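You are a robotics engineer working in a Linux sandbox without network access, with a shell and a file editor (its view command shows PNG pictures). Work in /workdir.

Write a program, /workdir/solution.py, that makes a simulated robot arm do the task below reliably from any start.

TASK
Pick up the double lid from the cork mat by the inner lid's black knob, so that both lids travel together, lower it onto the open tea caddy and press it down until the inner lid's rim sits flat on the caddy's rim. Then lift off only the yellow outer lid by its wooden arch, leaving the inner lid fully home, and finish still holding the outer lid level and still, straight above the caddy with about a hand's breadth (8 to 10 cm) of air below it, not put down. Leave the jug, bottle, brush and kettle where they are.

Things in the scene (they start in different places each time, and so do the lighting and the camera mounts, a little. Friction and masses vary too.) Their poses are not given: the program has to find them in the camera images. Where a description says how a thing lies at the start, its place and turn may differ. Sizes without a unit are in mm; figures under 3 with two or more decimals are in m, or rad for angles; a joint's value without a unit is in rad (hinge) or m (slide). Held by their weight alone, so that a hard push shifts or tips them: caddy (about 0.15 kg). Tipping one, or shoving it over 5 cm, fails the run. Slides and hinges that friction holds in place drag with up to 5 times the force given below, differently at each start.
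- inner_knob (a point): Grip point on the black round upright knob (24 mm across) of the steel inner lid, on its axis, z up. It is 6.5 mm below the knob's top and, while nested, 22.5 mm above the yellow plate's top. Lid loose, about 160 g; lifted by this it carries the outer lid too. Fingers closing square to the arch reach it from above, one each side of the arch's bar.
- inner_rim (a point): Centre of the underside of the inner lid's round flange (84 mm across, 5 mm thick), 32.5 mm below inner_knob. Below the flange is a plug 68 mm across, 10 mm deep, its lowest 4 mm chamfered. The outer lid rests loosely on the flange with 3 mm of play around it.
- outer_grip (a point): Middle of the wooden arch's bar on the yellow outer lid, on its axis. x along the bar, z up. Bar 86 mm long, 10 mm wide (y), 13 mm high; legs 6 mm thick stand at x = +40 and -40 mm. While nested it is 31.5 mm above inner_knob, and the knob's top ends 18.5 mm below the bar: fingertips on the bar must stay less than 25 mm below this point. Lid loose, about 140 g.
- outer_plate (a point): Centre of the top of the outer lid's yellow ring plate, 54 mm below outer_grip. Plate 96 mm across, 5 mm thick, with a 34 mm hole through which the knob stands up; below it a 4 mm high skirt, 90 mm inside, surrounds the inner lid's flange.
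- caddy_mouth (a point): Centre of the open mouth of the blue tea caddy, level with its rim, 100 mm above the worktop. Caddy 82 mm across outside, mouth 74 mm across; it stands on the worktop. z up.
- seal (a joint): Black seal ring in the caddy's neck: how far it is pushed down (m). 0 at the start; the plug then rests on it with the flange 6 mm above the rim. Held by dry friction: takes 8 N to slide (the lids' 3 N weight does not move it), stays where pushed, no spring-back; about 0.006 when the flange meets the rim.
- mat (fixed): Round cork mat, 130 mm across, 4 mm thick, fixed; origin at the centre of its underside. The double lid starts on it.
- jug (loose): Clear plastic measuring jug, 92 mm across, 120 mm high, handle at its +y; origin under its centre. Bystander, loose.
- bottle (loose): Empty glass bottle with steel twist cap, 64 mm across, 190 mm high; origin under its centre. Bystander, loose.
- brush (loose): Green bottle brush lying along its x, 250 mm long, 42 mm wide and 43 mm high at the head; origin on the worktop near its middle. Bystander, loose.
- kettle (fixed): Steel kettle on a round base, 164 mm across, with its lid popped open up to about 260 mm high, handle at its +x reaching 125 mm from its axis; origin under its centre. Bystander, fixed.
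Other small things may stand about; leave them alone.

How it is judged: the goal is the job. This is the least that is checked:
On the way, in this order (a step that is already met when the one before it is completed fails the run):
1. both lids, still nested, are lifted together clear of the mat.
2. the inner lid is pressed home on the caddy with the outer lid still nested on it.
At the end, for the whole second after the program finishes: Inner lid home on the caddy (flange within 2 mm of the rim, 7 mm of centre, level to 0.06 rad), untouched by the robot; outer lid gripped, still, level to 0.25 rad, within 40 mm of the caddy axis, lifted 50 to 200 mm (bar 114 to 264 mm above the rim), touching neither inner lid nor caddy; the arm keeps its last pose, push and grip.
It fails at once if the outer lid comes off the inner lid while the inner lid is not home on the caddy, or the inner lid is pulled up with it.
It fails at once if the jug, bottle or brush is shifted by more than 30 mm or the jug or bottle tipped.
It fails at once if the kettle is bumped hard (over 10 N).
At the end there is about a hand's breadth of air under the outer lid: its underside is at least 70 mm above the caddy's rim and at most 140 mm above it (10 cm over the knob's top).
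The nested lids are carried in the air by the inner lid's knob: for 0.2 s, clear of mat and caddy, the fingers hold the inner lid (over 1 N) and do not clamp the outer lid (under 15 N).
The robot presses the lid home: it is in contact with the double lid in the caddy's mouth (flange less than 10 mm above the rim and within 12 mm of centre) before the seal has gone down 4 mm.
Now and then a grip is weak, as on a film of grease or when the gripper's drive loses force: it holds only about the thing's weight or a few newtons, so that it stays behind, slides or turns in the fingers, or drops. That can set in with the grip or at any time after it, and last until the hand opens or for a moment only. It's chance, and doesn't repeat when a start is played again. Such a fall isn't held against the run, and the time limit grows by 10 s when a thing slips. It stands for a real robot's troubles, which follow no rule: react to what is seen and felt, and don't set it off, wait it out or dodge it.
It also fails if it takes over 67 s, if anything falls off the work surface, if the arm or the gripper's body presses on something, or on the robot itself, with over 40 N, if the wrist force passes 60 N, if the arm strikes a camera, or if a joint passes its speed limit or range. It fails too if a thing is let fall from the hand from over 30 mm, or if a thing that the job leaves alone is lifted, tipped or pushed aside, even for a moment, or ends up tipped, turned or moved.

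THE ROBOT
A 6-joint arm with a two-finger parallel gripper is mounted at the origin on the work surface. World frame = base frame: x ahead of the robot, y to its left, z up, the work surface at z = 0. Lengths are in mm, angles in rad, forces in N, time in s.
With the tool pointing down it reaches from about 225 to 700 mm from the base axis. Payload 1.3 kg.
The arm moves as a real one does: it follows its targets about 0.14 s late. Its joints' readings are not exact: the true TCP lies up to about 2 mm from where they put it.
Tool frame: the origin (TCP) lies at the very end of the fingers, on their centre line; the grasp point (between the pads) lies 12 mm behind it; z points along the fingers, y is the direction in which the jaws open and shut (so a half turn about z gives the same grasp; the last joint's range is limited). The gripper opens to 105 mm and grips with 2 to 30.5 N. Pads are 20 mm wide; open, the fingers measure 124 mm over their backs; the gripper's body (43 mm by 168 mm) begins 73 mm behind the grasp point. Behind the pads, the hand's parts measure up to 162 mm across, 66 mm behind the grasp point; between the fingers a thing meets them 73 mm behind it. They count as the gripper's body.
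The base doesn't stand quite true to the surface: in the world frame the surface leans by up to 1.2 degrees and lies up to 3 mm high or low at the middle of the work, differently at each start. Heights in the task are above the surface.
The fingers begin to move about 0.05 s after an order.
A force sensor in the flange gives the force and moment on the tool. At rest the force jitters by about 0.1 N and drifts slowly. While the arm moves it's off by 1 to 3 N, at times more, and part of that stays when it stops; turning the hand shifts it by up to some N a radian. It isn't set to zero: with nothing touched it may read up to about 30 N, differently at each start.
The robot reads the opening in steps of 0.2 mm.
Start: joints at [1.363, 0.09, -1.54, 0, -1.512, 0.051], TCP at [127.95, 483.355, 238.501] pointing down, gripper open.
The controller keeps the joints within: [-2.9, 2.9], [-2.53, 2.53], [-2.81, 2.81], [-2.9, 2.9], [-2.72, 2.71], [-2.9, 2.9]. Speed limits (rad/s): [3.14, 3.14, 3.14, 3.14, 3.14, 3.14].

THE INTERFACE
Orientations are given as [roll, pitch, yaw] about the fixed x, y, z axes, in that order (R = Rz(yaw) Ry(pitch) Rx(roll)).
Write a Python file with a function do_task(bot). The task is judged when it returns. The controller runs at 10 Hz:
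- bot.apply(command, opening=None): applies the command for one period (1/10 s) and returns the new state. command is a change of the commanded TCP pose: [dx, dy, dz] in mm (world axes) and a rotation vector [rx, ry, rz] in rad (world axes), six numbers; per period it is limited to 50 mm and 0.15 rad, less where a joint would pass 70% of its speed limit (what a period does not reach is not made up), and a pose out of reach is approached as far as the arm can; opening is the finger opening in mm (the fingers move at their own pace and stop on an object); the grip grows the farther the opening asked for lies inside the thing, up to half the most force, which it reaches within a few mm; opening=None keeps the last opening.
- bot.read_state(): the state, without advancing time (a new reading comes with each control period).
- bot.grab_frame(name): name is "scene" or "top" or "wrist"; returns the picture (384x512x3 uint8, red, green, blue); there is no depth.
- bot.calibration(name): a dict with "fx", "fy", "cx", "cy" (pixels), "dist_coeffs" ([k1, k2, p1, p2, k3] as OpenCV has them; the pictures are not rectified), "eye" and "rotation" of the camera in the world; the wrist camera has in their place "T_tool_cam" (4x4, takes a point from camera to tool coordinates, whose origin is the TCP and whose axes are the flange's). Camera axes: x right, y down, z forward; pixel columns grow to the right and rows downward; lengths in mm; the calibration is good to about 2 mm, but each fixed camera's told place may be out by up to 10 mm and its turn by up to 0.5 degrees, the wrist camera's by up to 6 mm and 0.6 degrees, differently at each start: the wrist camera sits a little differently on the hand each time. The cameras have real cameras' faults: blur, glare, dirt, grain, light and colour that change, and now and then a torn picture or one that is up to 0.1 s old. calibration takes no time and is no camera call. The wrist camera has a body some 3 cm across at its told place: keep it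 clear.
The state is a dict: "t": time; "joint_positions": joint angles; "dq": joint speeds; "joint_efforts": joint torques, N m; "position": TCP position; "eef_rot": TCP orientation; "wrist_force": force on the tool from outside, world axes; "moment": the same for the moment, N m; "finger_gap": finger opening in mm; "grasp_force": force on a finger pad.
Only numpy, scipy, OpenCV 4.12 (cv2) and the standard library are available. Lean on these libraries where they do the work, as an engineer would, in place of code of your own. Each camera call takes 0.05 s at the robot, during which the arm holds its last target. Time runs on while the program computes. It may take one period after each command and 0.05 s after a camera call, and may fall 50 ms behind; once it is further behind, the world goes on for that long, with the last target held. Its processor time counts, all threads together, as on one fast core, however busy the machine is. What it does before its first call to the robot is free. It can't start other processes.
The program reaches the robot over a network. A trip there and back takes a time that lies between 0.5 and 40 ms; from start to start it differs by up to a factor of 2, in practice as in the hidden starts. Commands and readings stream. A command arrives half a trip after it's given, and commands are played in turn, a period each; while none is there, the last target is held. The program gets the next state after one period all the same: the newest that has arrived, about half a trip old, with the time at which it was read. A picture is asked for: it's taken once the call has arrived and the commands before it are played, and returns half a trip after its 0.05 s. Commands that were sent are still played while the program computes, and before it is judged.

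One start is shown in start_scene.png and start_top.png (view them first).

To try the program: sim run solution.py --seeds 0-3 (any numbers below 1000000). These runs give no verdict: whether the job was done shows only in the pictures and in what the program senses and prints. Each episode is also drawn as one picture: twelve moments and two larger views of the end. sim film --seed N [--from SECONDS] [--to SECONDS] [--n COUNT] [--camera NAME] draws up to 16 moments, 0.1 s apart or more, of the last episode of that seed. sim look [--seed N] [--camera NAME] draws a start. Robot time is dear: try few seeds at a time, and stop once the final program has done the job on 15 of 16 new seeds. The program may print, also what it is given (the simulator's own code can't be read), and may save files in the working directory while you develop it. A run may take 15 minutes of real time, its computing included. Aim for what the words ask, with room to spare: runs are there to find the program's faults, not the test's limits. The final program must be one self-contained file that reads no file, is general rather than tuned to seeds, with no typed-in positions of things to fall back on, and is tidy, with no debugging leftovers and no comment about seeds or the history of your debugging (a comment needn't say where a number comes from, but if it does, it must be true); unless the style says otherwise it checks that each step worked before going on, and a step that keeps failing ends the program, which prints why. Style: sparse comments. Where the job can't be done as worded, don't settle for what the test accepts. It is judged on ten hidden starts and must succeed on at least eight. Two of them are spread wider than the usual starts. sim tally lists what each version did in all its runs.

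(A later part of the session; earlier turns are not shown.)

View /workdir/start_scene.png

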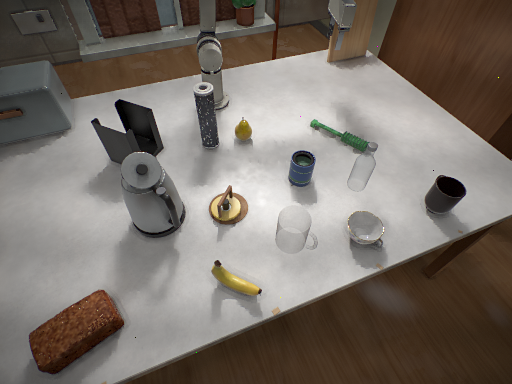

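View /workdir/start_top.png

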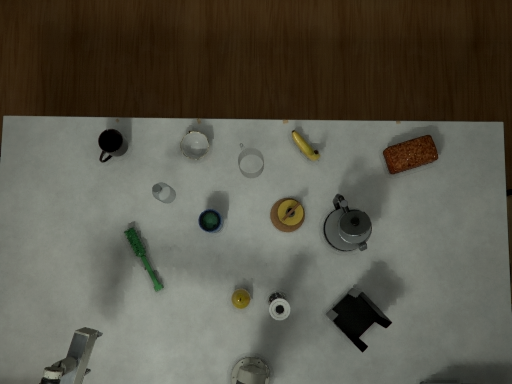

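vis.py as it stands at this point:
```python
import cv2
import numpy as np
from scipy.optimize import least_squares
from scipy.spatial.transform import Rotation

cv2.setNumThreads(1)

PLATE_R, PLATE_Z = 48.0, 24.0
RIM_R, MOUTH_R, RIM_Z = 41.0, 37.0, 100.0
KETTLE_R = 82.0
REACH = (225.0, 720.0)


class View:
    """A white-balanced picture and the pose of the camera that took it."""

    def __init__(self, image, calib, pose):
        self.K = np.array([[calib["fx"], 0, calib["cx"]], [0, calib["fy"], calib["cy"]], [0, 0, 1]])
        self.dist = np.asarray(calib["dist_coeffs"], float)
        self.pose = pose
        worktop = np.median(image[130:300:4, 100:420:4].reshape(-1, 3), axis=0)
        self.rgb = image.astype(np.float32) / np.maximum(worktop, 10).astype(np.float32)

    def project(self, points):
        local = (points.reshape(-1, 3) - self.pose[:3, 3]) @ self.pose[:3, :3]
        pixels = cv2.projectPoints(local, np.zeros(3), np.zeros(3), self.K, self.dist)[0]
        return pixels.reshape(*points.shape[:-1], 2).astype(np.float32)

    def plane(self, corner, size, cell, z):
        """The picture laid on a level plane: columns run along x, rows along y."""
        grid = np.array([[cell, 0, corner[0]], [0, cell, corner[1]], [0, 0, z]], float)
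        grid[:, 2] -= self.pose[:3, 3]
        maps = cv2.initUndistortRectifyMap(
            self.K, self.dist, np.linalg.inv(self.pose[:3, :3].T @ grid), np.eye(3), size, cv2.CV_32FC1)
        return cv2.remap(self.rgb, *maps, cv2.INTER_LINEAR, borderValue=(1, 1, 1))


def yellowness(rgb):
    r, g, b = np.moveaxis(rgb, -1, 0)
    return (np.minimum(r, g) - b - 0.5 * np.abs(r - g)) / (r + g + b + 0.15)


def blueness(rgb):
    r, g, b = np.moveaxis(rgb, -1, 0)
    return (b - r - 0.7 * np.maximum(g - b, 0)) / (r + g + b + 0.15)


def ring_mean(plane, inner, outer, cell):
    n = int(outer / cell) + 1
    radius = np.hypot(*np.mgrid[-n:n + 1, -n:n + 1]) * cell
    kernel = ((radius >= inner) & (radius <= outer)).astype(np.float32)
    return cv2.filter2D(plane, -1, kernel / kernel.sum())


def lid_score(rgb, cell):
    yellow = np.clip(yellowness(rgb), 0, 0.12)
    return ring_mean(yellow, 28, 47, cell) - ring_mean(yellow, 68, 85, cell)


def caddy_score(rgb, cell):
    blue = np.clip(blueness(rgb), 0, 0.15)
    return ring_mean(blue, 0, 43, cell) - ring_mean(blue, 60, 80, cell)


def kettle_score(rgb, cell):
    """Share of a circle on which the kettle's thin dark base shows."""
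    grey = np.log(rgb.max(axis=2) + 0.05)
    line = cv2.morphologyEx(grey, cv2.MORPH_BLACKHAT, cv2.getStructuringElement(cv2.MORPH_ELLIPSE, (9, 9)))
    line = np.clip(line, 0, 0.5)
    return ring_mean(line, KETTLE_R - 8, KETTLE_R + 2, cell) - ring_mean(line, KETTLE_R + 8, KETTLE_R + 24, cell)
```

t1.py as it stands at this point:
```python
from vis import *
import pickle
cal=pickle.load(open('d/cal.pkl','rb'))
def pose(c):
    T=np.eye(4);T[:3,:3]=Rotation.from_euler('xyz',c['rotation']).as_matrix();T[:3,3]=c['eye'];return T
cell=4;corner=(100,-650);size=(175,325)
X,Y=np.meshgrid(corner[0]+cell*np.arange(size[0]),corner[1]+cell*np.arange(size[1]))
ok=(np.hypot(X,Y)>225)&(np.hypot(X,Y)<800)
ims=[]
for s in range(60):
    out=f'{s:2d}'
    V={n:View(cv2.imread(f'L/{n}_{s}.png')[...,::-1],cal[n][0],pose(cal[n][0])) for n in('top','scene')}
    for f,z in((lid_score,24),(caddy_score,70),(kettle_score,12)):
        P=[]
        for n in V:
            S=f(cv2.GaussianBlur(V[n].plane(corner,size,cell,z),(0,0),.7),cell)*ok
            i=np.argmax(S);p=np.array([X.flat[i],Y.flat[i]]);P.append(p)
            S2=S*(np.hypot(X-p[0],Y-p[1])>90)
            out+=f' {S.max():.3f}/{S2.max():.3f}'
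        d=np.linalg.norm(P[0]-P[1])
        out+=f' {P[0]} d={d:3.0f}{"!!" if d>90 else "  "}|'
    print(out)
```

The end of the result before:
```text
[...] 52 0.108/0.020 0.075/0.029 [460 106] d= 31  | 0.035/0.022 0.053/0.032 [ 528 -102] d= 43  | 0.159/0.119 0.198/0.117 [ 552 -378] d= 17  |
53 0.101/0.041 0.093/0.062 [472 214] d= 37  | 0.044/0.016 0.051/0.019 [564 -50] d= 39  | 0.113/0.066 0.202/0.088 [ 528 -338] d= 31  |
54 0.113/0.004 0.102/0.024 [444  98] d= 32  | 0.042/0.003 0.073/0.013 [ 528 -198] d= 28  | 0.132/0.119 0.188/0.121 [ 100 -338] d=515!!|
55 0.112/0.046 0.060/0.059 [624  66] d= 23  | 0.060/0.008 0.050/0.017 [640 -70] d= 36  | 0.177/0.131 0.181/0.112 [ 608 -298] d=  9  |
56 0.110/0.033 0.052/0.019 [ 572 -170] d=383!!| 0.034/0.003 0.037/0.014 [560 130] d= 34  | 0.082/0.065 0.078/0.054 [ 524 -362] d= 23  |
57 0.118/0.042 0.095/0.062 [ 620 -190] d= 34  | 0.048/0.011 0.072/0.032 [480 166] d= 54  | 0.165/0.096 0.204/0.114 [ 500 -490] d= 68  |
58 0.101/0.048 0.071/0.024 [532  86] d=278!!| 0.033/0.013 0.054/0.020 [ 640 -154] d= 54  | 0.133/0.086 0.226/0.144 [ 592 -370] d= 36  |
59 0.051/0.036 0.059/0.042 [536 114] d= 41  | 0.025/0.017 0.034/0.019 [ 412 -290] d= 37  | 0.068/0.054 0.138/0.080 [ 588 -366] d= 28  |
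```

```bash
cd /workdir; python3 - <<'E'
s=open('vis.py').read()
i=s.index('def ring_mean');
s=s[:i]+'''def ring_mean(plane, inner, outer, cell, sector=None):
    """Mean of a ring, or of one of its six sectors, about each cell."""
    n = int(outer / cell) + 1
    y, x = np.mgrid[-n:n + 1, -n:n + 1] * cell
    kernel = (np.hypot(x, y) >= inner) & (np.hypot(x, y) <= outer)
    if sector is not None:
        kernel &= np.cos(np.arctan2(y, x) - sector * np.pi / 3) > np.cos(np.pi / 6)
    return cv2.filter2D(plane, -1, (kernel / kernel.sum()).astype(np.float32))


def lid_score(rgb, cell):
    yellow = np.clip(yellowness(rgb), 0, 0.12)
    warm = np.clip((rgb[..., 0] - rgb[..., 2]) / (rgb.sum(axis=2) + 0.15), -0.05, 0.15)
    all_round = np.min([ring_mean(warm, 28, 48, cell, k) for k in range(6)], axis=0)
    plate = ring_mean(yellow, 24, 47, cell) - ring_mean(yellow, 68, 85, cell)
    return np.sqrt(np.maximum(plate, 0) * np.maximum(all_round - ring_mean(warm, 75, 90, cell), 0))


def caddy_score(rgb, cell):
    blue = np.clip(blueness(rgb), 0, 0.15)
    dark = np.clip(1 - rgb[..., 0], 0, 0.6)
    tint = ring_mean(blue, 0, 43, cell) - ring_mean(blue, 60, 80, cell)
    shade = ring_mean(dark, 0, 40, cell) - ring_mean(dark, 60, 80, cell)
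    return np.sqrt(np.maximum(tint, 0) * np.maximum(shade, 0))


'''+s[s.index('def kettle_score'):]
open('vis.py','w').write(s)
E
cat > t1.py <<'E'
from vis import *
import pickle
cal=pickle.load(open('d/cal.pkl','rb'))
def pose(c):
    T=np.eye(4);T[:3,:3]=Rotation.from_euler('xyz',c['rotation']).as_matrix();T[:3,3]=c['eye'];return T
cell=4;corner=(100,-650);size=(175,325)
X,Y=np.meshgrid(corner[0]+cell*np.arange(size[0]),corner[1]+cell*np.arange(size[1]))
ok=(np.hypot(X,Y)>225)&(np.hypot(X,Y)<800)
ims=[]
for s in range(60):
    out=f'{s:2d}'
    V={n:View(cv2.imread(f'L/{n}_{s}.png')[...,::-1],cal[n][0],pose(cal[n][0])) for n in('top','scene')}
    Q=[]
    for f,z in((lid_score,24),(caddy_score,80),(kettle_score,12)):
        SS=[f(cv2.GaussianBlur(V[n].plane(corner,size,cell,z),(0,0),.7),cell)*ok for n in V]
        S=SS[0]+cv2.dilate(SS[1],np.ones((25,25)))
        i=np.argmax(S);p=np.array([X.flat[i],Y.flat[i]]);Q.append(p)
        far=(np.hypot(X-p[0],Y-p[1])>130)
        out+=f' {p} {S.max():.3f} r{(S*far).max()/S.max():.2f} ('+' '.join(f'{(a*far).max()/(a*~far).max():.2f}' for a in SS)+')|'
    print(out,int(np.linalg.norm(Q[0]-Q[2])),int(np.linalg.norm(Q[1]-Q[2])))
E
python3 t1.py
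```

```text
 0 [548 -78] 0.233 r0.41 (0.32 0.52)| [492 214] 0.272 r0.44 (0.49 0.58)| [ 496 -350] 0.300 r0.58 (0.78 0.59)| 276 564
 1 [604 214] 0.215 r0.52 (0.36 0.75)| [ 580 -158] 0.316 r0.38 (0.31 0.54)| [ 636 -370] 0.349 r0.36 (0.72 0.46)| 584 219
 2 [ 628 -130] 0.224 r0.41 (0.28 0.60)| [532 202] 0.302 r0.43 (0.40 0.53)| [ 616 -362] 0.353 r0.60 (0.77 0.72)| 232 570
 3 [420 166] 0.213 r0.44 (0.04 0.03)| [ 528 -102] 0.359 r0.46 (0.23 0.56)| [ 520 -386] 0.316 r0.54 (0.63 0.57)| 560 284
 4 [ 468 -122] 0.189 r0.45 (0.28 0.80)| [516  62] 0.302 r0.38 (0.31 0.29)| [ 528 -458] 0.371 r0.47 (0.67 0.47)| 341 520
 5 [508 226] 0.189 r0.49 (0.24 1.04)| [ 544 -226] 0.320 r0.42 (0.35 0.56)| [ 540 -374] 0.370 r0.55 (0.69 0.60)| 600 148
 6 [544 -42] 0.234 r0.45 (0.34 0.58)| [608 242] 0.361 r0.44 (0.21 0.42)| [ 460 -466] 0.379 r0.54 (0.58 0.50)| 432 723
 7 [472 110] 0.221 r0.40 (0.27 0.61)| [504 -42] 0.319 r0.41 (0.21 0.55)| [ 600 -350] 0.344 r0.59 (0.65 0.57)| 477 322
 8 [480 -38] 0.248 r0.41 (0.35 0.47)| [500 154] 0.367 r0.40 (0.47 0.25)| [ 592 -346] 0.378 r0.65 (0.70 0.67)| 327 508
 9 [512  82] 0.197 r0.54 (0.34 0.91)| [ 632 -206] 0.298 r0.29 (0.28 0.56)| [ 528 -374] 0.317 r0.59 (0.97 0.50)| 456 197
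10 [588 -90] 0.227 r0.33 (0.28 0.30)| [612 134] 0.354 r0.45 (0.33 0.45)| [ 684 -322] 0.295 r0.66 (1.33 0.41)| 251 461
11 [472 -26] 0.162 r0.43 (0.17 0.81)| [588 110] 0.344 r0.35 (0.00 0.31)| [ 484 -534] 0.341 r0.63 (0.57 0.66)| 508 652
12 [524 166] 0.188 r0.59 (0.39 1.00)| [ 428 -106] 0.335 r0.30 (0.15 0.16)| [ 672 -326] 0.358 r0.36 (0.63 0.38)| 513 328
13 [636 158] 0.210 r0.41 (0.30 0.58)| [576  -2] 0.337 r0.38 (0.28 0.33)| [ 640 -362] 0.349 r0.48 (0.77 0.46)| 520 365
14 [660  58] 0.199 r0.31 (0.33 0.76)| [516 -98] 0.326 r0.27 (0.20 0.39)| [ 536 -322] 0.407 r0.59 (0.78 0.44)| 399 224
15 [ 544 -214] 0.252 r0.41 (0.36 0.50)| [480 186] 0.273 r0.30 (0.15 0.42)| [ 524 -462] 0.347 r0.59 (0.53 0.65)| 248 649
16 [640 134] 0.173 r0.49 (0.38 0.84)| [ 596 -214] 0.287 r0.23 (0.16 0.34)| [ 456 -406] 0.295 r0.60 (0.74 0.61)| 570 237
17 [ 480 -146] 0.218 r0.47 (0.34 0.63)| [504 186] 0.358 r0.33 (0.22 0.25)| [ 596 -390] 0.423 r0.36 (0.75 0.29)| 270 583
18 [464 198] 0.166 r0.47 (0.30 0.94)| [ 500 -226] 0.288 r0.30 (0.29 0.41)| [ 576 -470] 0.392 r0.43 (0.70 0.48)| 677 255
19 [604 182] 0.219 r0.41 (0.31 0.54)| [ 496 -114] 0.319 r0.50 (0.31 0.51)| [ 480 -510] 0.361 r0.37 (0.32 0.49)| 703 396
20 [448 158] 0.229 r0.43 (0.03 0.05)| [ 484 -166] 0.352 r0.35 (0.43 0.52)| [ 604 -370] 0.386 r0.60 (0.87 0.42)| 550 236
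21 [ 572 -142] 0.140 r0.58 (0.35 2.48)| [596 282] 0.289 r0.34 (0.25 0.61)| [ 512 -350] 0.284 r0.47 (0.60 0.38)| 216 637
22 [556 -26] 0.175 r0.53 (0.58 0.55)| [ 568 -158] 0.261 r0.25 (0.36 0.40)| [ 508 -526] 0.334 r0.50 (0.42 0.67)| 502 372
23 [556 -70] 0.247 r0.41 (0.34 0.48)| [564 266] 0.356 r0.50 (0.31 0.47)| [ 520 -430] 0.311 r0.58 (0.77 0.62)| 361 697
24 [428 190] 0.228 r0.46 (0.36 0.58)| [ 612 -118] 0.277 r0.38 (0.29 0.58)| [ 468 -542] 0.410 r0.34 (0.43 0.34)| 733 447
25 [ 500 -118] 0.207 r0.42 (0.38 0.58)| [396 182] 0.193 r0.32 (0.30 0.41)| [ 612 -350] 0.298 r0.48 (0.76 0.44)| 257 574
26 [ 600 -158] 0.186 r0.46 (0.28 0.68)| [444   2] 0.341 r0.31 (0.47 0.25)| [ 564 -494] 0.376 r0.54 (0.61 0.59)| 337 510
27 [600 -18] 0.234 r0.40 (0.32 0.50)| [ 640 -210] 0.306 r0.32 (0.24 0.57)| [ 484 -394] 0.384 r0.39 (0.52 0.35)| 393 241
28 [ 556 -142] 0.234 r0.48 (0.37 0.61)| [648  62] 0.360 r0.36 (0.36 0.47)| [ 508 -350] 0.381 r0.54 (0.58 0.52)| 213 435
29 [ 508 -286] 0.149 r0.33 (0.30 0.80)| [384 218] 0.178 r0.38 (0.36 0.69)| [ 480 -470] 0.310 r0.44 (0.57 0.48)| 186 694
30 [484 -38] 0.223 r0.48 (0.37 0.65)| [584 202] 0.365 r0.50 (0.14 0.37)| [ 520 -322] 0.376 r0.58 (0.63 0.54)| 286 527
31 [600  46] 0.212 r0.38 (0.26 0.49)| [ 528 -158] 0.256 r0.47 (0.24 0.29)| [ 460 -318] 0.294 r0.52 (0.64 0.48)| 389 173
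32 [552 218] 0.212 r0.40 (0.40 0.59)| [580  10] 0.253 r0.57 (0.81 0.45)| [ 544 -418] 0.318 r0.57 (1.11 0.44)| 636 429
33 [552 178] 0.245 r0.44 (0.37 0.51)| [ 592 -138] 0.372 r0.34 (0.22 0.49)| [ 504 -326] 0.349 r0.63 (0.59 0.68)| 506 207
34 [ 632 -230] 0.245 r0.35 (0.37 0.52)| [476 106] 0.291 r0.49 (0.19 0.18)| [ 528 -394] 0.341 r0.51 (0.52 0.59)| 194 502
35 [588  62] 0.214 r0.40 (0.27 0.57)| [ 428 -302] 0.279 r0.32 (0.26 0.67)| [ 604 -346] 0.326 r0.47 (0.80 0.41)| 408 181
36 [ 528 -202] 0.177 r0.42 (0.28 0.62)| [504  70] 0.274 r0.56 (0.34 0.52)| [ 528 -402] 0.315 r0.50 (0.66 0.51)| 200 472
37 [552  26] 0.238 r0.43 (0.37 0.49)| [ 400 -202] 0.221 r0.80 (1.66 0.29)| [ 584 -406] 0.284 r0.46 (0.52 0.64)| 433 274
38 [ 612 -130] 0.210 r0.38 (0.40 0.35)| [488  22] 0.229 r0.35 (0.35 0.46)| [ 492 -522] 0.363 r0.46 (0.47 0.44)| 409 544
39 [472 246] 0.201 r0.44 (0.33 0.59)| [ 568 -210] 0.193 r0.63 (1.28 0.60)| [ 540 -450] 0.390 r0.56 (0.66 0.45)| 699 241
40 [476 162] 0.240 r0.44 (0.35 0.52)| [ 476 -162] 0.334 r0.35 (0.26 0.47)| [ 512 -318] 0.329 r0.60 (0.59 0.68)| 481 160
41 [ 552 -222] 0.109 r0.82 (0.33 1.80)| [672  62] 0.276 r0.38 (0.47 0.45)| [ 552 -438] 0.326 r0.58 (0.86 0.56)| 216 514
42 [ 520 -102] 0.202 r0.32 (0.41 0.66)| [648 210] 0.368 r0.32 (0.22 0.37)| [ 456 -330] 0.342 r0.60 (0.81 0.62)| 236 573
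43 [ 524 -194] 0.197 r0.45 (0.30 0.75)| [580 -14] 0.286 r0.30 (0.27 0.55)| [ 520 -406] 0.400 r0.48 (0.53 0.55)| 212 396
44 [ 480 -198] 0.108 r0.54 (0.42 0.81)| [392 218] 0.196 r0.44 (0.33 0.59)| [ 580 -362] 0.216 r0.50 (1.06 0.39)| 192 609
45 [ 536 -206] 0.252 r0.46 (0.38 0.55)| [668  94] 0.348 r0.28 (0.27 0.43)| [ 576 -454] 0.377 r0.64 (0.67 0.68)| 251 555
46 [ 632 -206] 0.221 r0.36 (0.33 0.70)| [524 130] 0.407 r0.43 (0.39 0.55)| [ 504 -522] 0.340 r0.51 (0.43 0.58)| 340 652
47 [644 -90] 0.234 r0.49 (0.39 0.61)| [640 158] 0.362 r0.33 (0.28 0.43)| [ 572 -446] 0.447 r0.39 (0.52 0.40)| 363 607
48 [ 580 -106] 0.209 r0.40 (0.30 0.54)| [440 106] 0.282 r0.56 (0.33 0.58)| [ 516 -482] 0.362 r0.40 (0.43 0.39)| 381 592
49 [ 576 -230] 0.215 r0.25 (0.26 0.58)| [436 150] 0.317 r0.46 (0.32 0.51)| [ 520 -458] 0.342 r0.48 (0.81 0.47)| 234 613
50 [588 -34] 0.213 r0.45 (0.31 0.67)| [572 154] 0.351 r0.33 (0.27 0.52)| [ 624 -342] 0.336 r0.54 (0.79 0.49)| 310 498
51 [600 166] 0.222 r0.53 (0.39 0.75)| [520 -66] 0.232 r0.42 (0.46 0.53)| [ 468 -322] 0.358 r0.40 (0.47 0.47)| 505 261
52 [460 106] 0.215 r0.06 (0.10 0.08)| [ 524 -102] 0.299 r0.34 (0.41 0.27)| [ 552 -378] 0.357 r0.56 (0.74 0.59)| 492 277
53 [472 214] 0.226 r0.37 (0.30 0.46)| [564 -50] 0.297 r0.35 (0.34 0.36)| [ 528 -338] 0.315 r0.48 (0.58 0.44)| 554 290
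54 [444  98] 0.237 r0.07 (0.03 0.04)| [ 528 -198] 0.314 r0.28 (0.14 0.29)| [ 608 -442] 0.306 r0.82 (1.11 0.64)| 564 256
55 [624  66] 0.209 r0.41 (0.33 0.56)| [640 -70] 0.308 r0.29 (0.28 0.53)| [ 608 -298] 0.358 r0.42 (0.74 0.62)| 364 230
56 [ 572 -166] 0.153 r0.37 (0.12 1.56)| [560 130] 0.237 r0.36 (0.10 0.61)| [ 524 -362] 0.160 r0.53 (0.79 0.69)| 201 493
57 [ 616 -186] 0.244 r0.21 (0.28 0.42)| [484 162] 0.292 r0.53 (0.29 0.41)| [ 500 -490] 0.369 r0.58 (0.54 0.56)| 325 652
58 [532  86] 0.160 r0.70 (0.41 1.81)| [ 640 -154] 0.275 r0.50 (0.21 0.57)| [ 592 -370] 0.359 r0.63 (0.65 0.64)| 459 221
59 [532 114] 0.130 r0.48 (0.46 0.49)| [ 412 -290] 0.200 r0.45 (0.41 0.73)| [ 588 -366] 0.206 r0.47 (0.80 0.58)| 483 191
```

```bash
cd /workdir; cat > solution.py <<'E'
"""Put the double lid on the tea caddy, press it home and lift the outer lid off."""
import cv2
import numpy as np
from scipy.optimize import least_squares
from scipy.spatial.transform import Rotation

cv2.setNumThreads(1)

# Sizes in mm. A lid's place is the centre of the yellow plate's top, the caddy's that of its mouth.
PLATE_R, RIM_R, MOUTH_R, KETTLE_R = 48.0, 41.0, 37.0, 82.0
PLATE_ON_MAT, RIM_HEIGHT, PLATE_OVER_RIM = 24.0, 100.0, 10.0
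KNOB_WIDTH, BAR_WIDTH, BAR_OVER_PLATE, SEAL_TRAVEL = 24.0, 10.0, 54.0, 6.0
HAND_OUTLINE = np.array([(x, y) for x in (-22, 22) for y in (-84, -42, 0, 42, 84)] + [(97, 0)])

KNOB_TIPS = 12.0   # fingertips above the plate when on the knob
BAR_TIPS = 42.0    # fingertips above the plate when on the bar
LOOK_TIPS = 105.0  # fingertips above a thing that is being measured
SAFE_Z = 205.0     # the hand's body clears the kettle from here up
FINAL_LIFT = 93.0
OPEN, PRESS_GAP = 52.0, 44.0
MAX_PRESS = 47.0
TRIES = 4


class Failed(Exception):
    """The job cannot go on."""


class Slipped(Exception):
    """The thing in the hand is no longer held properly."""


def wrap(angle, period=2 * np.pi):
    return (angle + period / 2) % period - period / 2


def turn(yaw):
    return np.array([[np.cos(yaw), -np.sin(yaw)], [np.sin(yaw), np.cos(yaw)]])


def bearing(point):
    return np.arctan2(point[1], point[0])


def apart(a, b):
    return np.hypot(a[0] - b[0], a[1] - b[1])


def at_height(point, z):
    return np.array([point[0], point[1], z], float)


def above(point, height):
    return at_height(point, point[2] + height)


def transform(position, rpy):
    pose = np.eye(4)
    pose[:3, :3] = Rotation.from_euler("xyz", rpy).as_matrix()
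    pose[:3, 3] = position
    return pose


# ---------------------------------------------------------------- vision

class View:
    """A picture, balanced so that the worktop is white, and the pose of its camera."""

    def __init__(self, image, calib, pose):
        self.K = np.array([[calib["fx"], 0, calib["cx"]], [0, calib["fy"], calib["cy"]], [0, 0, 1]])
        self.dist = np.asarray(calib["dist_coeffs"], float)
        self.pose = pose
        self.eye = pose[:3, 3]
        pixels = image[::6, ::6].reshape(-1, 3)
        worktop = np.median(pixels[pixels[:, 2] >= np.median(pixels[:, 2])], axis=0)
        self.rgb = image.astype(np.float32) / np.maximum(worktop, 10).astype(np.float32)

    def sample(self, points):
        """Colours seen at a two-dimensional array of world points."""
        local = (points.reshape(-1, 3) - self.eye) @ self.pose[:3, :3]
        pixels = cv2.projectPoints(local, np.zeros(3), np.zeros(3), self.K, self.dist)[0]
        pixels = pixels.reshape(*points.shape[:2], 2).astype(np.float32)
        return cv2.remap(self.rgb, pixels, None, cv2.INTER_LINEAR, borderValue=(1, 1, 1))

    def plane(self, xs, ys, z):
        """The picture laid on a level grid: columns run along x, rows along y."""
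        grid = np.array([[xs[1] - xs[0], 0, xs[0]], [0, ys[1] - ys[0], ys[0]], [0, 0, z]], float)
        grid[:, 2] -= self.eye
        maps = cv2.initUndistortRectifyMap(self.K, self.dist, np.linalg.inv(self.pose[:3, :3].T @ grid),
                                           np.eye(3), (len(xs), len(ys)), cv2.CV_32FC1)
        flat = cv2.remap(self.rgb, *maps, cv2.INTER_LINEAR, borderValue=(1, 1, 1))
        return cv2.GaussianBlur(flat, (0, 0), 0.7)


def yellowness(rgb):
    r, g, b = np.moveaxis(rgb, -1, 0)
    return (np.minimum(r, g) - b - 0.5 * np.abs(r - g)) / (r + g + b + 0.15)


def blueness(rgb):
    r, g, b = np.moveaxis(rgb, -1, 0)
    return (b - r - 0.7 * np.maximum(g - b, 0)) / (r + g + b + 0.15)


def ring_mean(plane, inner, outer, cell, sector=None):
    """Mean of a ring, or of one of its six sectors, about each cell."""
    n = int(outer / cell) + 1
    y, x = np.mgrid[-n:n + 1, -n:n + 1] * cell
    kernel = (np.hypot(x, y) >= inner) & (np.hypot(x, y) <= outer)
    if sector is not None:
        kernel &= np.cos(np.arctan2(y, x) - sector * np.pi / 3) > np.cos(np.pi / 6)
    return cv2.filter2D(plane, -1, (kernel / kernel.sum()).astype(np.float32))


def lid_score(rgb, cell):
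    yellow = np.clip(yellowness(rgb), 0, 0.12)
    warm = np.clip((rgb[..., 0] - rgb[..., 2]) / (rgb.sum(axis=2) + 0.15), -0.05, 0.15)
    all_round = np.min([ring_mean(warm, 28, 48, cell, k) for k in range(6)], axis=0)
    plate = ring_mean(yellow, 24, 47, cell) - ring_mean(yellow, 68, 85, cell)
    return np.sqrt(np.maximum(plate, 0) * np.maximum(all_round - ring_mean(warm, 75, 90, cell), 0))


def caddy_score(rgb, cell):
    blue = np.clip(blueness(rgb), 0, 0.15)
    dark = np.clip(1 - rgb[..., 0], 0, 0.6)
    tint = ring_mean(blue, 0, 43, cell) - ring_mean(blue, 60, 80, cell)
    shade = ring_mean(dark, 0, 40, cell) - ring_mean(dark, 60, 80, cell)
    return np.sqrt(np.maximum(tint, 0) * np.maximum(shade, 0))


def kettle_score(rgb, cell):
    """How much of the kettle's thin dark base shows on a circle."""
    grey = np.log(rgb.max(axis=2) + 0.05)
    line = cv2.morphologyEx(grey, cv2.MORPH_BLACKHAT, cv2.getStructuringElement(cv2.MORPH_ELLIPSE, (9, 9)))
    line = np.clip(line, 0, 0.5)
    return ring_mean(line, KETTLE_R - 8, KETTLE_R + 2, cell) - ring_mean(line, KETTLE_R + 8, KETTLE_R + 24, cell)


def candidates(views, score, z, count=3):
    """The likeliest places of a thing in the fixed cameras' views, best first."""
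    cell = 4.0
    xs, ys = np.arange(100, 900, cell), np.arange(-750, 750, cell)
    x, y = np.meshgrid(xs, ys)
    total = sum(cv2.GaussianBlur(cv2.dilate(score(v.plane(xs, ys, z), cell), np.ones((5, 5))), (0, 0), 1.5)
                for v in views)
    total[(np.hypot(x, y) < 225) | (np.hypot(x, y) > 860)] = 0
    found = []
    for _ in range(count):
        best = np.argmax(total)
        found.append(np.array([x.flat[best], y.flat[best], z]))
        total[np.hypot(x - x.flat[best], y - y.flat[best]) < 90] = 0
    return found


def best_cell(view, guess, reach, score):
    cell = 2.0 if reach < 100 else 3.0
    steps = np.arange(-reach - 60, reach + 60, cell)
    scores = score(view.plane(guess[0] + steps, guess[1] + steps, guess[2]), cell)
    scores[np.hypot(*np.meshgrid(steps, steps)) > reach] = -np.inf
    row, col = np.unravel_index(np.argmax(scores), scores.shape)
    return guess + [steps[col], steps[row], 0]


def edge_rays(view, centre, radius, mix, window):
    """Sight lines to where a mix of the colours rises most steeply outward, near a level circle."""
    angles = np.linspace(0, 2 * np.pi, 180, endpoint=False)
    spokes = np.stack([np.cos(angles), np.sin(angles), 0 * angles], axis=1)
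    radii = radius + np.arange(-window - 1.5, window + 1.6, 0.5)
    profile = view.sample(centre + spokes[:, None] * radii[:, None]) @ np.float32(mix)
    slope = np.gradient(cv2.GaussianBlur(profile, (0, 0), 1.0), axis=1)[::2]
    rows, peak = np.arange(len(slope)), np.argmax(slope[:, 2:-2], axis=1) + 2
    before, top, after = (slope[rows, peak + k] for k in (-1, 0, 1))
    good = (top > max(0.3 * np.percentile(top, 80), 0.006)) & (top > before) & (top >= after)
    shift = 0.5 * (after - before) / np.maximum(2 * top - before - after, 1e-9)
    points = centre + spokes[::2] * (radii[peak] + 0.5 * shift)[:, None]
    return points[good] - view.eye


def fit_circles(view, start, edges, min_share):
    """Centre of level, concentric edges [(radius, colour mix)], or None if they are not there."""
    centre = start
    for window in (7.0, 4.0, 2.5):
        rays = [edge_rays(view, centre, radius, mix, window) for radius, mix in edges]
        radii = np.concatenate([np.full(len(r), radius) for r, (radius, _) in zip(rays, edges)])
        rays = np.vstack(rays)
        if len(rays) < 15:
            return None

        def misfit(c):
            hits = view.eye[:2] + rays[:, :2] * (c[2] - view.eye[2]) / rays[:, 2:]
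            return np.linalg.norm(hits - c[:2], axis=1) - radii

        centre = least_squares(misfit, centre, loss="cauchy", f_scale=window / 6, max_nfev=20).x
    share = np.sum(np.abs(misfit(centre)) < 0.9) / (90 * len(edges))
    return centre if share >= min_share and abs(centre[2] - start[2]) < 25 else None


def see_caddy(view, guess, reach):
    def score(rgb, cell):
        blue, dark = np.clip(blueness(rgb), 0, 0.2), np.clip(1 - rgb[..., 2], 0, 1)
        return (2 * (ring_mean(blue, 36, 42, cell) - ring_mean(blue, 28, 34, cell))
                + ring_mean(dark, 28, 36, cell) - ring_mean(dark, 40, 48, cell))

    edges = [(MOUTH_R, (-1, 0, 1)), (RIM_R, (1, 0, 0))]
    return fit_circles(view, best_cell(view, guess, reach, score), edges, 0.45)


def see_plate(view, guess, reach, min_share=0.5):
    def score(rgb, cell):
        yellow = np.clip(yellowness(rgb), 0, 0.2)
        return ring_mean(yellow, 36, 46, cell) - ring_mean(yellow, 50, 58, cell)

    return fit_circles(view, best_cell(view, guess, reach, score), [(PLATE_R, (0.3, -1.2, 0.9))], min_share)


def see_arch(view, plate):
    """Direction of the arch's bar, up to a half turn, or None if no bar stands over the plate."""
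    yaws = np.radians(np.arange(180))
    along, across = np.meshgrid(np.linspace(-38, 38, 14), [-11, -8, -3, 0, 3, 8, 11])
    spots = np.stack([along.ravel(), across.ravel()])
    points = np.array([np.column_stack([(turn(a) @ spots).T, np.full(along.size, BAR_OVER_PLATE + 3)])
                       for a in yaws])
    r, g, b = np.moveaxis(view.sample(plate + points), -1, 0)
    wood = ((r - g - 0.5 * (g - b)) / (r + g + b + 0.15)).reshape(180, *along.shape).mean(axis=2)
    score = wood @ (np.array([-1, -1, 2, 2, 2, -1, -1]) / 6)
    weights = np.maximum(score - (0.75 * score.max() + 0.25 * np.median(score)), 0)
    if score.max() - np.median(score) < 0.012:
        return None
    return np.angle(np.sum(weights * np.exp(2j * yaws))) / 2


# ---------------------------------------------------------------- robot

class Arm:
    """Moves the hand, pointing down, and keeps track of the commanded pose."""

    def __init__(self, bot):
        self.bot = bot
        self.state = bot.read_state()
        self.target = np.array(self.state["position"], float)
        self.yaw = float(self.state["eef_rot"][2])
        self.wrist_calib = bot.calibration("wrist")
        self.mount = np.array(self.wrist_calib["T_tool_cam"], float)

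    @property
    def position(self):
        return np.array(self.state["position"], float)

    @property
    def gap(self):
        return self.state["finger_gap"]

    def step(self, target=None, yaw=None, opening=None):
        target = self.target if target is None else target
        yaw = self.yaw if yaw is None else yaw
        self.state = self.bot.apply([*(target - self.target), 0, 0, yaw - self.yaw], opening)
        self.target, self.yaw = np.array(target, float), yaw

    def move(self, goal, yaw=None, opening=None, speed=320.0, watch=None):
        """Smooth move along an arc about the base; watch is called after each period."""
        def polar(point, angle):
            return np.array([np.hypot(*point[:2]), bearing(point), point[2], angle])

        start, end = polar(self.target, self.yaw), polar(goal, self.yaw if yaw is None else yaw)
        dr, swing, dz, spin = end - start
        length = np.linalg.norm([dr, swing * max(start[0], end[0]), dz])
        seconds = max(1.5 * length / speed, np.sqrt(6 * length / (3 * speed)), 1.5 * abs(spin) / 1.4,
                      1.5 * abs(spin - swing) / 2.0, 0.2)
        for u in np.linspace(0, 1, int(np.ceil(10 * seconds)) + 1)[1:]:
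            r, angle, z, hand = start + (end - start) * u * u * (3 - 2 * u)
            self.step(np.array([r * np.cos(angle), r * np.sin(angle), z]), hand, opening)
            if watch:
                watch()

    def settle(self, watch=None):
        for count in range(10):
            self.step()
            if watch:
                watch()
            if count >= 2 and np.abs(self.state["dq"]).max() < 0.012:
                break
        if np.linalg.norm(self.position - self.target) > 5:
            self.target = self.position

    def set_fingers(self, opening):
        for count in range(15):
            before = self.gap
            self.step(opening=opening)
            if count >= 2 and abs(self.gap - before) < 0.3:
                break

    def force_at_rest(self):
        readings = []
        for _ in range(2):
            self.step()
            readings.append(self.state["wrist_force"])
        return np.mean(readings, axis=0)

    def picture(self, name):
        """Median of three frames, against grain and torn pictures."""
        a, b, c = (self.bot.grab_frame(name) for _ in range(3))
        return np.maximum(np.minimum(a, b), np.minimum(np.maximum(a, b), c))

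    def fixed_views(self):
        calibs = {name: self.bot.calibration(name) for name in ("top", "scene")}
        return [View(self.picture(name), c, transform(c["eye"], c["rotation"])) for name, c in calibs.items()]

    def wrist_view(self):
        image = self.picture("wrist")
        self.state = self.bot.read_state()
        return View(image, self.wrist_calib, transform(self.position, self.state["eef_rot"]) @ self.mount)


# ---------------------------------------------------------------- the job

class Job:
    def __init__(self, bot):
        self.arm = Arm(bot)
        self.kettle = self.caddy = None
        self.z_bias = 0.0  # seen height less the height in the arm's frame

    def say(self, text):
        print(f"{self.arm.state['t']:5.1f} s  {text}")

    def run(self):
        views = self.arm.fixed_views()
        self.kettle = candidates(views, kettle_score, 12.0, 1)[0]
        guesses = candidates(views, lid_score, PLATE_ON_MAT)
        self.find_caddy(candidates(views, caddy_score, 80.0))
        lid = self.seat_lids(guesses)
        lid = self.press_home(lid)
        self.lift_outer_lid(lid)
        self.say("done: inner lid home, outer lid held above it")

    def pick_yaw(self, place, options):
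        """The option that keeps the hand clear of the kettle with the least turning."""
        def cost(yaw):
            outline = place[:2] + HAND_OUTLINE @ turn(yaw).T
            clearance = np.linalg.norm(outline - self.kettle[:2], axis=1).min()
            return 8 * abs(yaw - self.arm.yaw) + 8 * abs(yaw - bearing(place)) - min(clearance, 135)

        return min((yaw for yaw in options if abs(yaw - bearing(place)) < 2.5), key=cost)

    def look_from_above(self, place, yaw=None):
        arm = self.arm
        if arm.target[2] < SAFE_Z - 1:
            arm.move(at_height(arm.target, SAFE_Z), opening=OPEN)
        if yaw is None:
            yaw = bearing(place) + np.clip(arm.yaw - bearing(place), -2.0, 2.0)
        arm.move(at_height(place, SAFE_Z), yaw, opening=OPEN + 30)
        arm.settle()
        return arm.wrist_view()

    def find_caddy(self, guesses):
        """Measure the mouth at two turns of the hand, which also shows the wrist camera's offset."""
        arm = self.arm
        for guess in guesses:
            guess = at_height(guess, RIM_HEIGHT)
            yaws = bearing(guess) + np.array([1.0, -0.5])
            arm.move(at_height(guess, max(arm.target[2], SAFE_Z)), yaws[0])
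            first = see_caddy(self.look_from_above(guess, yaws[0]), guess, 70)
            if first is None:
                continue
            second = see_caddy(self.look_from_above(arm.target, yaws[1]), first, 30)
            if second is None:
                continue
            offset = np.linalg.solve(turn(yaws[0]) - turn(yaws[1]), (first - second)[:2])
            if np.linalg.norm(offset) < 16:
                arm.mount[:2, 3] -= offset * [1, -1]
                self.caddy = at_height(first[:2] - turn(yaws[0]) @ offset, (first[2] + second[2]) / 2)
                # A height error is about as likely to be the camera's as the worktop's.
                self.z_bias = 0.5 * (self.caddy[2] - RIM_HEIGHT)
                self.say(f"caddy at {self.caddy.round(1)}, camera offset {offset.round(1)}")
                return
        raise Failed("the caddy was not found")

    def spot_lid(self, view, guess, reach):
        """Plate and arch direction, on the caddy or on the worktop, or None."""
        on_caddy = above(self.caddy, PLATE_OVER_RIM + SEAL_TRAVEL / 2)
        on_worktop = at_height(guess, self.caddy[2] - RIM_HEIGHT + PLATE_ON_MAT)
        for start, radius in ((on_caddy, 40), (on_worktop, reach)):
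            if apart(start, guess) < reach:
                plate = see_plate(view, start, radius)
                arch = None if plate is None else see_arch(view, plate)
                if arch is not None:
                    return plate, arch
        return None

    def find_lid(self, guesses, reach=90):
        """Bring the open hand over the lid, square to its arch, and return the lid's place."""
        def places():
            yield from guesses
            yield from candidates(self.arm.fixed_views(), lid_score, PLATE_ON_MAT, 2)

        for guess in places():
            seen = self.spot_lid(self.look_from_above(guess), guess, reach)
            if seen is None:
                continue
            plate, arch = seen
            yaw = self.pick_yaw(plate, arch + np.pi * np.arange(-2, 3))
            self.arm.move(at_height(plate, SAFE_Z), yaw, opening=OPEN + 30)
            lid = self.measure_lid(plate)
            if lid is not None:
                return lid
        raise Failed("no upright lid was found")

    def measure_lid(self, guess):
        """Measure the lid from just above it and square the hand to the arch."""
        arm = self.arm
        arm.move(above(guess, LOOK_TIPS), opening=OPEN + 30)
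        arm.settle()
        view = arm.wrist_view()
        plate = see_plate(view, guess, 20)
        arch = None if plate is None else see_arch(view, plate)
        if arch is None:
            return None
        arm.move(above(plate, 75), arm.yaw + wrap(arch - arm.yaw, np.pi), opening=OPEN)
        self.say(f"lid at {plate.round(1)}, arch at {arm.yaw:.2f} rad")
        return plate

    def lid_in_hand(self, expected):
        """Where the plate is seen relative to the fingertips, in the hand's level axes, or None."""
        arm = self.arm
        view = arm.wrist_view()
        guess = arm.position + at_height(turn(arm.yaw) @ expected[:2], expected[2])
        plate = see_plate(view, guess, 12, min_share=0.25)
        if plate is None:
            return None
        offset = plate - arm.position
        return at_height(turn(-arm.yaw) @ offset[:2], offset[2])

    def grip(self, lid, tips, width):
        """Close on the knob or the bar; returns the lid's place in the hand."""
        arm = self.arm
        tare = arm.force_at_rest()

        def unobstructed():
            if arm.state["wrist_force"][2] - tare[2] > 10:
                arm.move(above(arm.position, 15))
                raise Slipped("the fingers met something on the way to the grip")

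        arm.move(above(lid, tips - self.z_bias), speed=110, watch=unobstructed)
        # Closing no further than this, fingers that lose the knob cannot catch the bar.
        arm.set_fingers(width - 8)
        if abs(arm.gap - width) > 3.5:
            raise Slipped(f"the fingers closed to {arm.gap:.1f} mm, not {width:.0f}")
        held = self.lid_in_hand(np.array([0, 0, self.z_bias - tips]))
        if held is None:
            raise Slipped("the lid is not seen in the hand")
        self.say(f"gripped: gap {arm.gap:.1f} mm, {arm.state['grasp_force']:.0f} N, lid at {held.round(1)}")
        return held

    def holding(self, width):
        def watch():
            if self.arm.gap < width - 4:
                raise Slipped("the lid left the fingers")
        return watch

    def slip(self, held, width):
        """How far the lid has moved in the hand since it was gripped."""
        self.arm.settle(self.holding(width))
        now = self.lid_in_hand(held)
        if now is None:
            raise Slipped("the lid is no longer seen in the hand")
        self.say(f"moved in the hand by {(now - held).round(1)}")
        return now - held

    def lift_clear(self, held, width):
        """Lift a little; a lid that does not follow is set down again."""
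        arm, start = self.arm, self.arm.target
        arm.move(above(start, 12), speed=50, watch=self.holding(width))
        sag = -self.slip(held, width)[2]
        if sag > 4:
            arm.move(above(start, min(sag, 12)), speed=50)
            raise Slipped("the lid did not follow the hand")

    def seat_lids(self, guesses):
        """Get the double lid into the caddy's mouth; returns its place, with the open hand over it."""
        lid = self.find_lid(guesses)
        for _ in range(TRIES):
            if apart(lid, self.caddy) < 5 and lid[2] - self.caddy[2] < PLATE_OVER_RIM + SEAL_TRAVEL + 3:
                return lid
            try:
                return self.carry_to_caddy(lid)
            except Slipped as trouble:
                self.say(f"{trouble}; trying again")
                lid = self.recover(lid)
        raise Failed("the double lid could not be carried to the caddy")

    def recover(self, lid):
        """Let go, and find the lid again: where it was, or else wherever it fell."""
        arm = self.arm
        arm.set_fingers(OPEN)
        if apart(arm.position, lid) < 10 and arm.position[2] < lid[2] + LOOK_TIPS:
            found = self.measure_lid(lid)
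            if found is not None:
                return found
        found = self.find_lid([arm.position], reach=200)
        if apart(found, self.caddy) > 70 and apart(found, self.caddy) < 200:
            caddy = see_caddy(self.look_from_above(self.caddy), self.caddy, 60)
            self.caddy = self.caddy if caddy is None else caddy
            found = self.find_lid([found])
        return found

    def carry_to_caddy(self, lid):
        arm, holding = self.arm, self.holding(KNOB_WIDTH)
        held = self.grip(lid, KNOB_TIPS, KNOB_WIDTH)
        tips = arm.position[2] - lid[2]
        self.lift_clear(held, KNOB_WIDTH)

        near_kettle = min(apart(self.kettle, p) for p in np.linspace(lid, self.caddy, 10)) < 220
        height = SAFE_Z - 10 if near_kettle else self.caddy[2] + 62
        yaw = self.pick_yaw(self.caddy, arm.yaw + np.arange(-40, 41) * 0.1)
        arm.move(at_height(arm.target, height), speed=220, watch=holding)
        arm.move(at_height(self.caddy, height), yaw, speed=260, watch=holding)
        slip = self.slip(held, KNOB_WIDTH)

        # The plug hangs 20 mm below the plate and meets the seal 4 mm below the rim.
        shift = turn(arm.yaw) @ [slip[0], 0] if abs(slip[0]) > 1.5 else np.zeros(2)
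        seated = above(self.caddy, PLATE_OVER_RIM + SEAL_TRAVEL)
        goal = at_height(seated[:2] - shift, seated[2] + tips - slip[2])
        arm.move(above(goal, 11), speed=110, watch=holding)
        arm.settle(holding)
        tare = arm.force_at_rest()
        while arm.state["wrist_force"][2] - tare[2] < 4:
            holding()
            if arm.target[2] < goal[2] - 12:
                raise Slipped("the lid met nothing where the caddy should be")
            arm.step(above(arm.target, -0.9))
        self.say(f"lid set in the mouth, {arm.position[2] - goal[2]:+.1f} mm from the expected height")
        arm.set_fingers(PRESS_GAP)
        return seated

    def press(self, lid):
        """Press on the plate with the fingertips; returns (height, force) along the way."""
        arm = self.arm
        arm.move(above(lid, 8 - self.z_bias), opening=PRESS_GAP, speed=110)
        arm.settle()
        tare = arm.force_at_rest()
        trace = []
        while arm.target[2] > lid[2] - self.z_bias - 22:
            force = arm.state["wrist_force"][2] - tare[2]
            if force > 2 or trace:
                trace.append((arm.position[2], force))
            if force > MAX_PRESS - 7:
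                break
            arm.step(above(arm.target, -0.2 if trace else -0.5))
        arm.step(above(arm.target, 2))
        return np.array(trace)

    def press_home(self, lid):
        arm = self.arm
        for _ in range(2):
            trace = self.press(lid)
            if len(trace) == 0:
                raise Failed("the fingertips found no lid on the caddy")
            print(trace.round(1).tolist())
            home = self.measure_lid(above(self.caddy, PLATE_OVER_RIM))
            if home is None:
                raise Failed("the lid is not seen on the caddy after pressing")
            gap = home[2] - self.caddy[2] - PLATE_OVER_RIM
            self.say(f"pressed {trace[0, 0] - trace[-1, 0]:.1f} mm with {trace[:, 1].max():.0f} N, "
                     f"flange seen {gap:.1f} mm above the rim")
            self.z_bias = home[2] - trace[-1, 0]
            return home
        raise Failed("the inner lid does not go home")

    def lift_outer_lid(self, lid):
        arm, holding = self.arm, self.holding(BAR_WIDTH)
        for _ in range(TRIES):
            try:
                held = self.grip(lid, BAR_TIPS, BAR_WIDTH)
                start = arm.target
                self.lift_clear(held, BAR_WIDTH)
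                arm.move(at_height(start, start[2] + FINAL_LIFT), speed=110, watch=holding)
                self.slip(held, BAR_WIDTH)
                return
            except Slipped as trouble:
                self.say(f"{trouble}; trying again")
                lid = self.recover(lid)
        raise Failed("the outer lid could not be lifted off")


def do_task(bot):
    try:
        Job(bot).run()
    except Failed as reason:
        print(f"Stopped: {reason}")
E
cat > t2.py <<'E'
from solution import *
import pickle,time
log,tr,c=pickle.load(open('d/ex1.pkl','rb'))
for i,(s,im) in enumerate(log):
    v=View(im['wrist'],c['wrist'],transform(s['position'],s['eef_rot'])@c['wrist']['T_tool_cam'])
    t=time.time()
    if i<3: print(see_caddy(v,np.array([489,211,100.]),70),see_plate(v,np.array([489,211,113.]),40),time.time()-t)
    if i>2 or i==0:
        p=see_plate(v,np.array([546,-78,24.]),90);print(p,p is not None and see_arch(v,p),time.time()-t)
t=time.time()
V=[View(log[0][1][n],c[n],transform(c[n]['eye'],c[n]['rotation'])) for n in('top','scene')]
print(candidates(V,lid_score,24),candidates(V,caddy_score,80),candidates(V,kettle_score,12),time.time()-t)
# planar kinematics
q=np.array([s['joint_positions'] for s in tr]);P=np.array([s['position'] for s in tr]);r=np.hypot(P[:,0],P[:,1])
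def fk(x):
    a=q[:,1];b=q[:,1]-q[:,2]
    return np.r_[np.hypot(x[0]*np.sin(a)+x[1]*np.sin(b)+x[3],x[4])-r, x[2]+x[0]*np.cos(a)+x[1]*np.cos(b)-P[:,2]]
o=least_squares(fk,[400,400,0,0,20]);print(o.x,np.abs(o.fun).max())
for s in tr[20:45]: print(s['position'].round(1),np.abs(s['dq']).max().round(3),s['wrist_force'].round(1))
E
python3 t2.py
```

```text
[480.92391158 205.87508473 102.23444487] None 0.1884918212890625
[552.56757964 -72.32626879  27.4728295 ] 0.5804471723933478 0.33292222023010254
[481.32239958 205.0752661  104.43299819] None 0.09343791007995605
[481.63659805 204.83547519 105.43595466] None 0.11017537117004395
[547.18990612 -78.97444378  26.20510531] 0.5439000473733498 0.08813858032226562
[547.51332071 -79.5329807   27.34016616] 0.526171357418067 0.06935644149780273
[549.27617985 -81.07282741  26.97846531] 0.5323767881559058 0.05324435234069824
[546.62447453 -77.24059128  27.53961635] 0.5570867831427906 0.052262067794799805
[array([540., -74.,  24.]), array([252.,  46.,  24.]), array([496., 350.,  24.])] [array([500., 198.,  80.]), array([ 284., -102.,   80.]), array([428., 254.,  80.])] [array([ 484., -350.,   12.]), array([536., -54.,  12.]), array([428., 298.,  12.])] 0.466198205947876
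[ 3.26806238e+02  4.70933212e+02 -5.90571576e+01  7.53871588e-01
  2.12930812e-02] 2.949334460439559
[488.  211.4 280.5] 0.024 [ 13.6  13.6 -29.7]
[488.4 211.4 280.4] 0.008 [ 13.4  13.8 -29.8]
[488.5 211.4 280.4] 0.005 [ 13.3  14.  -29.8]
[488.7 211.4 280.4] 0.003 [ 13.5  14.  -29.8]
[489.1 211.3 280.3] 0.098 [ 13.3  13.4 -29.6]
[491.  212.2 273.4] 0.339 [ 14.8  13.7 -29. ]
[491.1 212.2 252.3] 0.544 [ 14.1  12.9 -28.4]
[490.8 212.1 223.5] 0.595 [ 13.9  12.9 -28.9]
[489.8 211.6 195.7] 0.443 [ 14.3  14.2 -29.7]
[489.  211.2 178.4] 0.215 [ 13.8  13.2 -30.4]
[489.3 211.3 173. ] 0.067 [ 13.7  13.6 -29.4]
[489.7 211.5 172.1] 0.018 [ 13.7  13.5 -29.4]
[489.6 211.5 171.6] 0.012 [ 13.6  13.7 -29.1]
[489.4 211.4 171.2] 0.008 [ 13.7  13.5 -29.2]
[489.3 211.3 170.2] 0.063 [ 14.   13.5 -29. ]
[489.6 211.5 165.1] 0.193 [ 14.   13.4 -28.7]
[489.4 211.4 152.8] 0.279 [ 14.2  13.3 -28.6]
[488.6 211.  137.9] 0.237 [ 13.9  13.1 -29.6]
[488.  210.7 128.1] 0.113 [ 14.1  13.6 -29.6]
[488.4 210.9 125.4] 0.036 [ 13.7  13.6 -29.6]
[488.9 211.1 125.4] 0.01 [ 13.9  13.8 -29.6]
[489.1 211.2 125.4] 0.006 [ 13.8  13.5 -29.4]
[489.1 211.2 125.4] 0.001 [ 13.8  13.6 -29.5]
[489.2 210.7 125.3] 0.033 [ 13.8  13.7 -29.1]
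[490.  206.8 124.5] 0.133 [ 14.1  14.  -30. ]
```

```bash
cd /workdir; cat > wrap.py <<'E'

import pickle as _p, time as _t
_do=do_task
class _B:
    def __init__(s,b): s.b=b;s.tr=[];s.im=[]
    def apply(s,c,o=None):
        st=s.b.apply(c,o);s.tr.append((np.array(c),o,st));return st
    def read_state(s): return s.b.read_state()
    def calibration(s,n): return s.b.calibration(n)
    def grab_frame(s,n): return s.b.grab_frame(n)
_views=[]
_vi=View.__init__
def _init(self,image,calib,pose):
    _views.append((len(_b.tr),image,calib,pose.copy()));_vi(self,image,calib,pose)
View.__init__=_init
def do_task(bot):
    global _b
    _b=_B(bot);_views.clear()
    try:_do(_b)
    finally:
        n='d/r%d.pkl'%(int(_t.time()*10)%10**7);print(n)
        _p.dump((_b.tr,_views),open(n,'wb'))
E
cat > go.sh <<'E'
cat solution.py wrap.py > dbg.py; sim run dbg.py --seeds $1
E
sh go.sh 0
```

```text
seed 0: ran (42.22 s, 0.47 s of it while the program computed)
  peaks (forces smoothed over 0.04 s; joint_speed as a share of its limit): {'wrist_N': 37.7, 'joint_speed': 0.42}
  printed:
      6.4 s  caddy at [484.7 208.7 104. ], camera offset [-4.5 -2.2]
     10.8 s  lid at [551.7 -76.8  26.8], arch at 0.54 rad
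     12.7 s  gripped: gap 23.7 mm, 15 N, lid at [ -0.   -0.4 -10.1]
     13.9 s  moved in the hand by [-0.4 -0.  -0. ]
     17.3 s  moved in the hand by [ 0.3 -0.1 -0.8]
     19.9 s  lid set in the mouth, +1.3 mm from the expected height
    [[122.0, 2.9], [121.9, 4.3], [121.9, 5.2], [121.9, 5.7], [121.9, 6.1], [121.9, 6.4], [121.9, 7.4], [121.9, 7.9], [121.8, 8.3], [121.8, 8.4], [121.7, 8.2], [121.6, 8.3], [121.5, 8.4], [121.2, 8.3], [121.0, 8.1], [120.8, 8.2], [120.7, 8.1], [120.5, 8.1], [120.2, 7.9], [120.0, 8.3], [119.8, 7.9], [119.7, 8.1], [119.4, 8.2], [119.2, 8.3], [119.0, 8.3], [118.8, 8.3], [118.6, 8.3], [118.4, 8.2], [118.2, 8.4], [118.0, 8.3], [117.8, 8.1], [117.6, 8.0], [117.4, 8.1], [117.2, 8.1], [117.0, 8.3], [116.8, 8.6], [116.6, 8.6], [116.4, 8.5], [116.2, 9.0], [116.0, 8.3], [116.0, 9.3], [116.0, 9.0], [116.0, 9.9], [116.0, 10.2], [116.0, 10.4], [116.0, 9.9], [116.0, 10.8], [116.0, 11.7], [116.0, 11.2], [116.0, 11.3], [116.0, 11.4], [116.0, 12.7], [115.9, 12.7], [116.0, 12.7], [115.9, 13.8], [115.9, 14.2], [115.9, 14.7], [115.9, 15.1], [115.9, 16.0], [115.9, 16.4], [115.9, 16.6], [115.9, 16.5], [115.9, 17.9], [115.9, 18.2], [115.9, 18.3], [115.9, 18.9], [115.9, 19.2], [115.9, 19.2], [115.9, 19.6], [115.9, 20.4], [115.9, 20.4], [115.9, 20.8], [115.9, 21.0], [115.8, 21.5], [115.8, 21.7], [115.8, 22.2], [115.8, 22.4], [115.8, 22.1], [115.8, 23.4], [115.8, 23.5], [115.8, 23.8], [115.8, 24.0], [115.8, 24.8], [115.8, 24.9], [115.8, 25.3], [115.8, 25.6], [115.8, 25.6], [115.8, 26.5], [115.8, 26.7], [115.8, 26.9], [115.8, 27.2], [115.8, 26.9], [115.8, 28.0], [115.8, 28.4], [115.8, 28.3], [115.8, 28.1], [115.8, 29.3], [115.8, 29.4], [115.8, 30.0], [115.8, 30.3], [115.8, 30.2], [115.8, 30.2], [115.8, 30.1], [115.8, 31.3], [115.8, 31.5], [115.8, 32.3], [115.8, 32.4], [115.8, 32.4], [115.8, 33.1], [115.7, 33.4], [115.7, 33.8], [115.8, 34.1], [115.7, 34.5], [115.7, 34.8], [115.7, 34.8], [115.7, 35.3], [115.7, 35.7], [115.7, 36.1], [115.7, 36.4], [115.7, 37.0]]
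     36.4 s  lid at [484.8 220.6 115.3], arch at 0.60 rad
     36.4 s  pressed 6.2 mm with 37 N, flange seen 1.2 mm above the rim
     37.9 s  gripped: gap 9.8 mm, 15 N, lid at [  0.2   0.1 -42.7]
     39.1 s  moved in the hand by [-0.1 -0.2  0. ]
     40.9 s  moved in the hand by [-0.4 -0.3 -0.3]
     40.9 s  done: inner lid home, outer lid held above it
    d/r2167873.pkl
seed 0 drawn, picture: /workdir/pics/film_3_0.png
1 run
```

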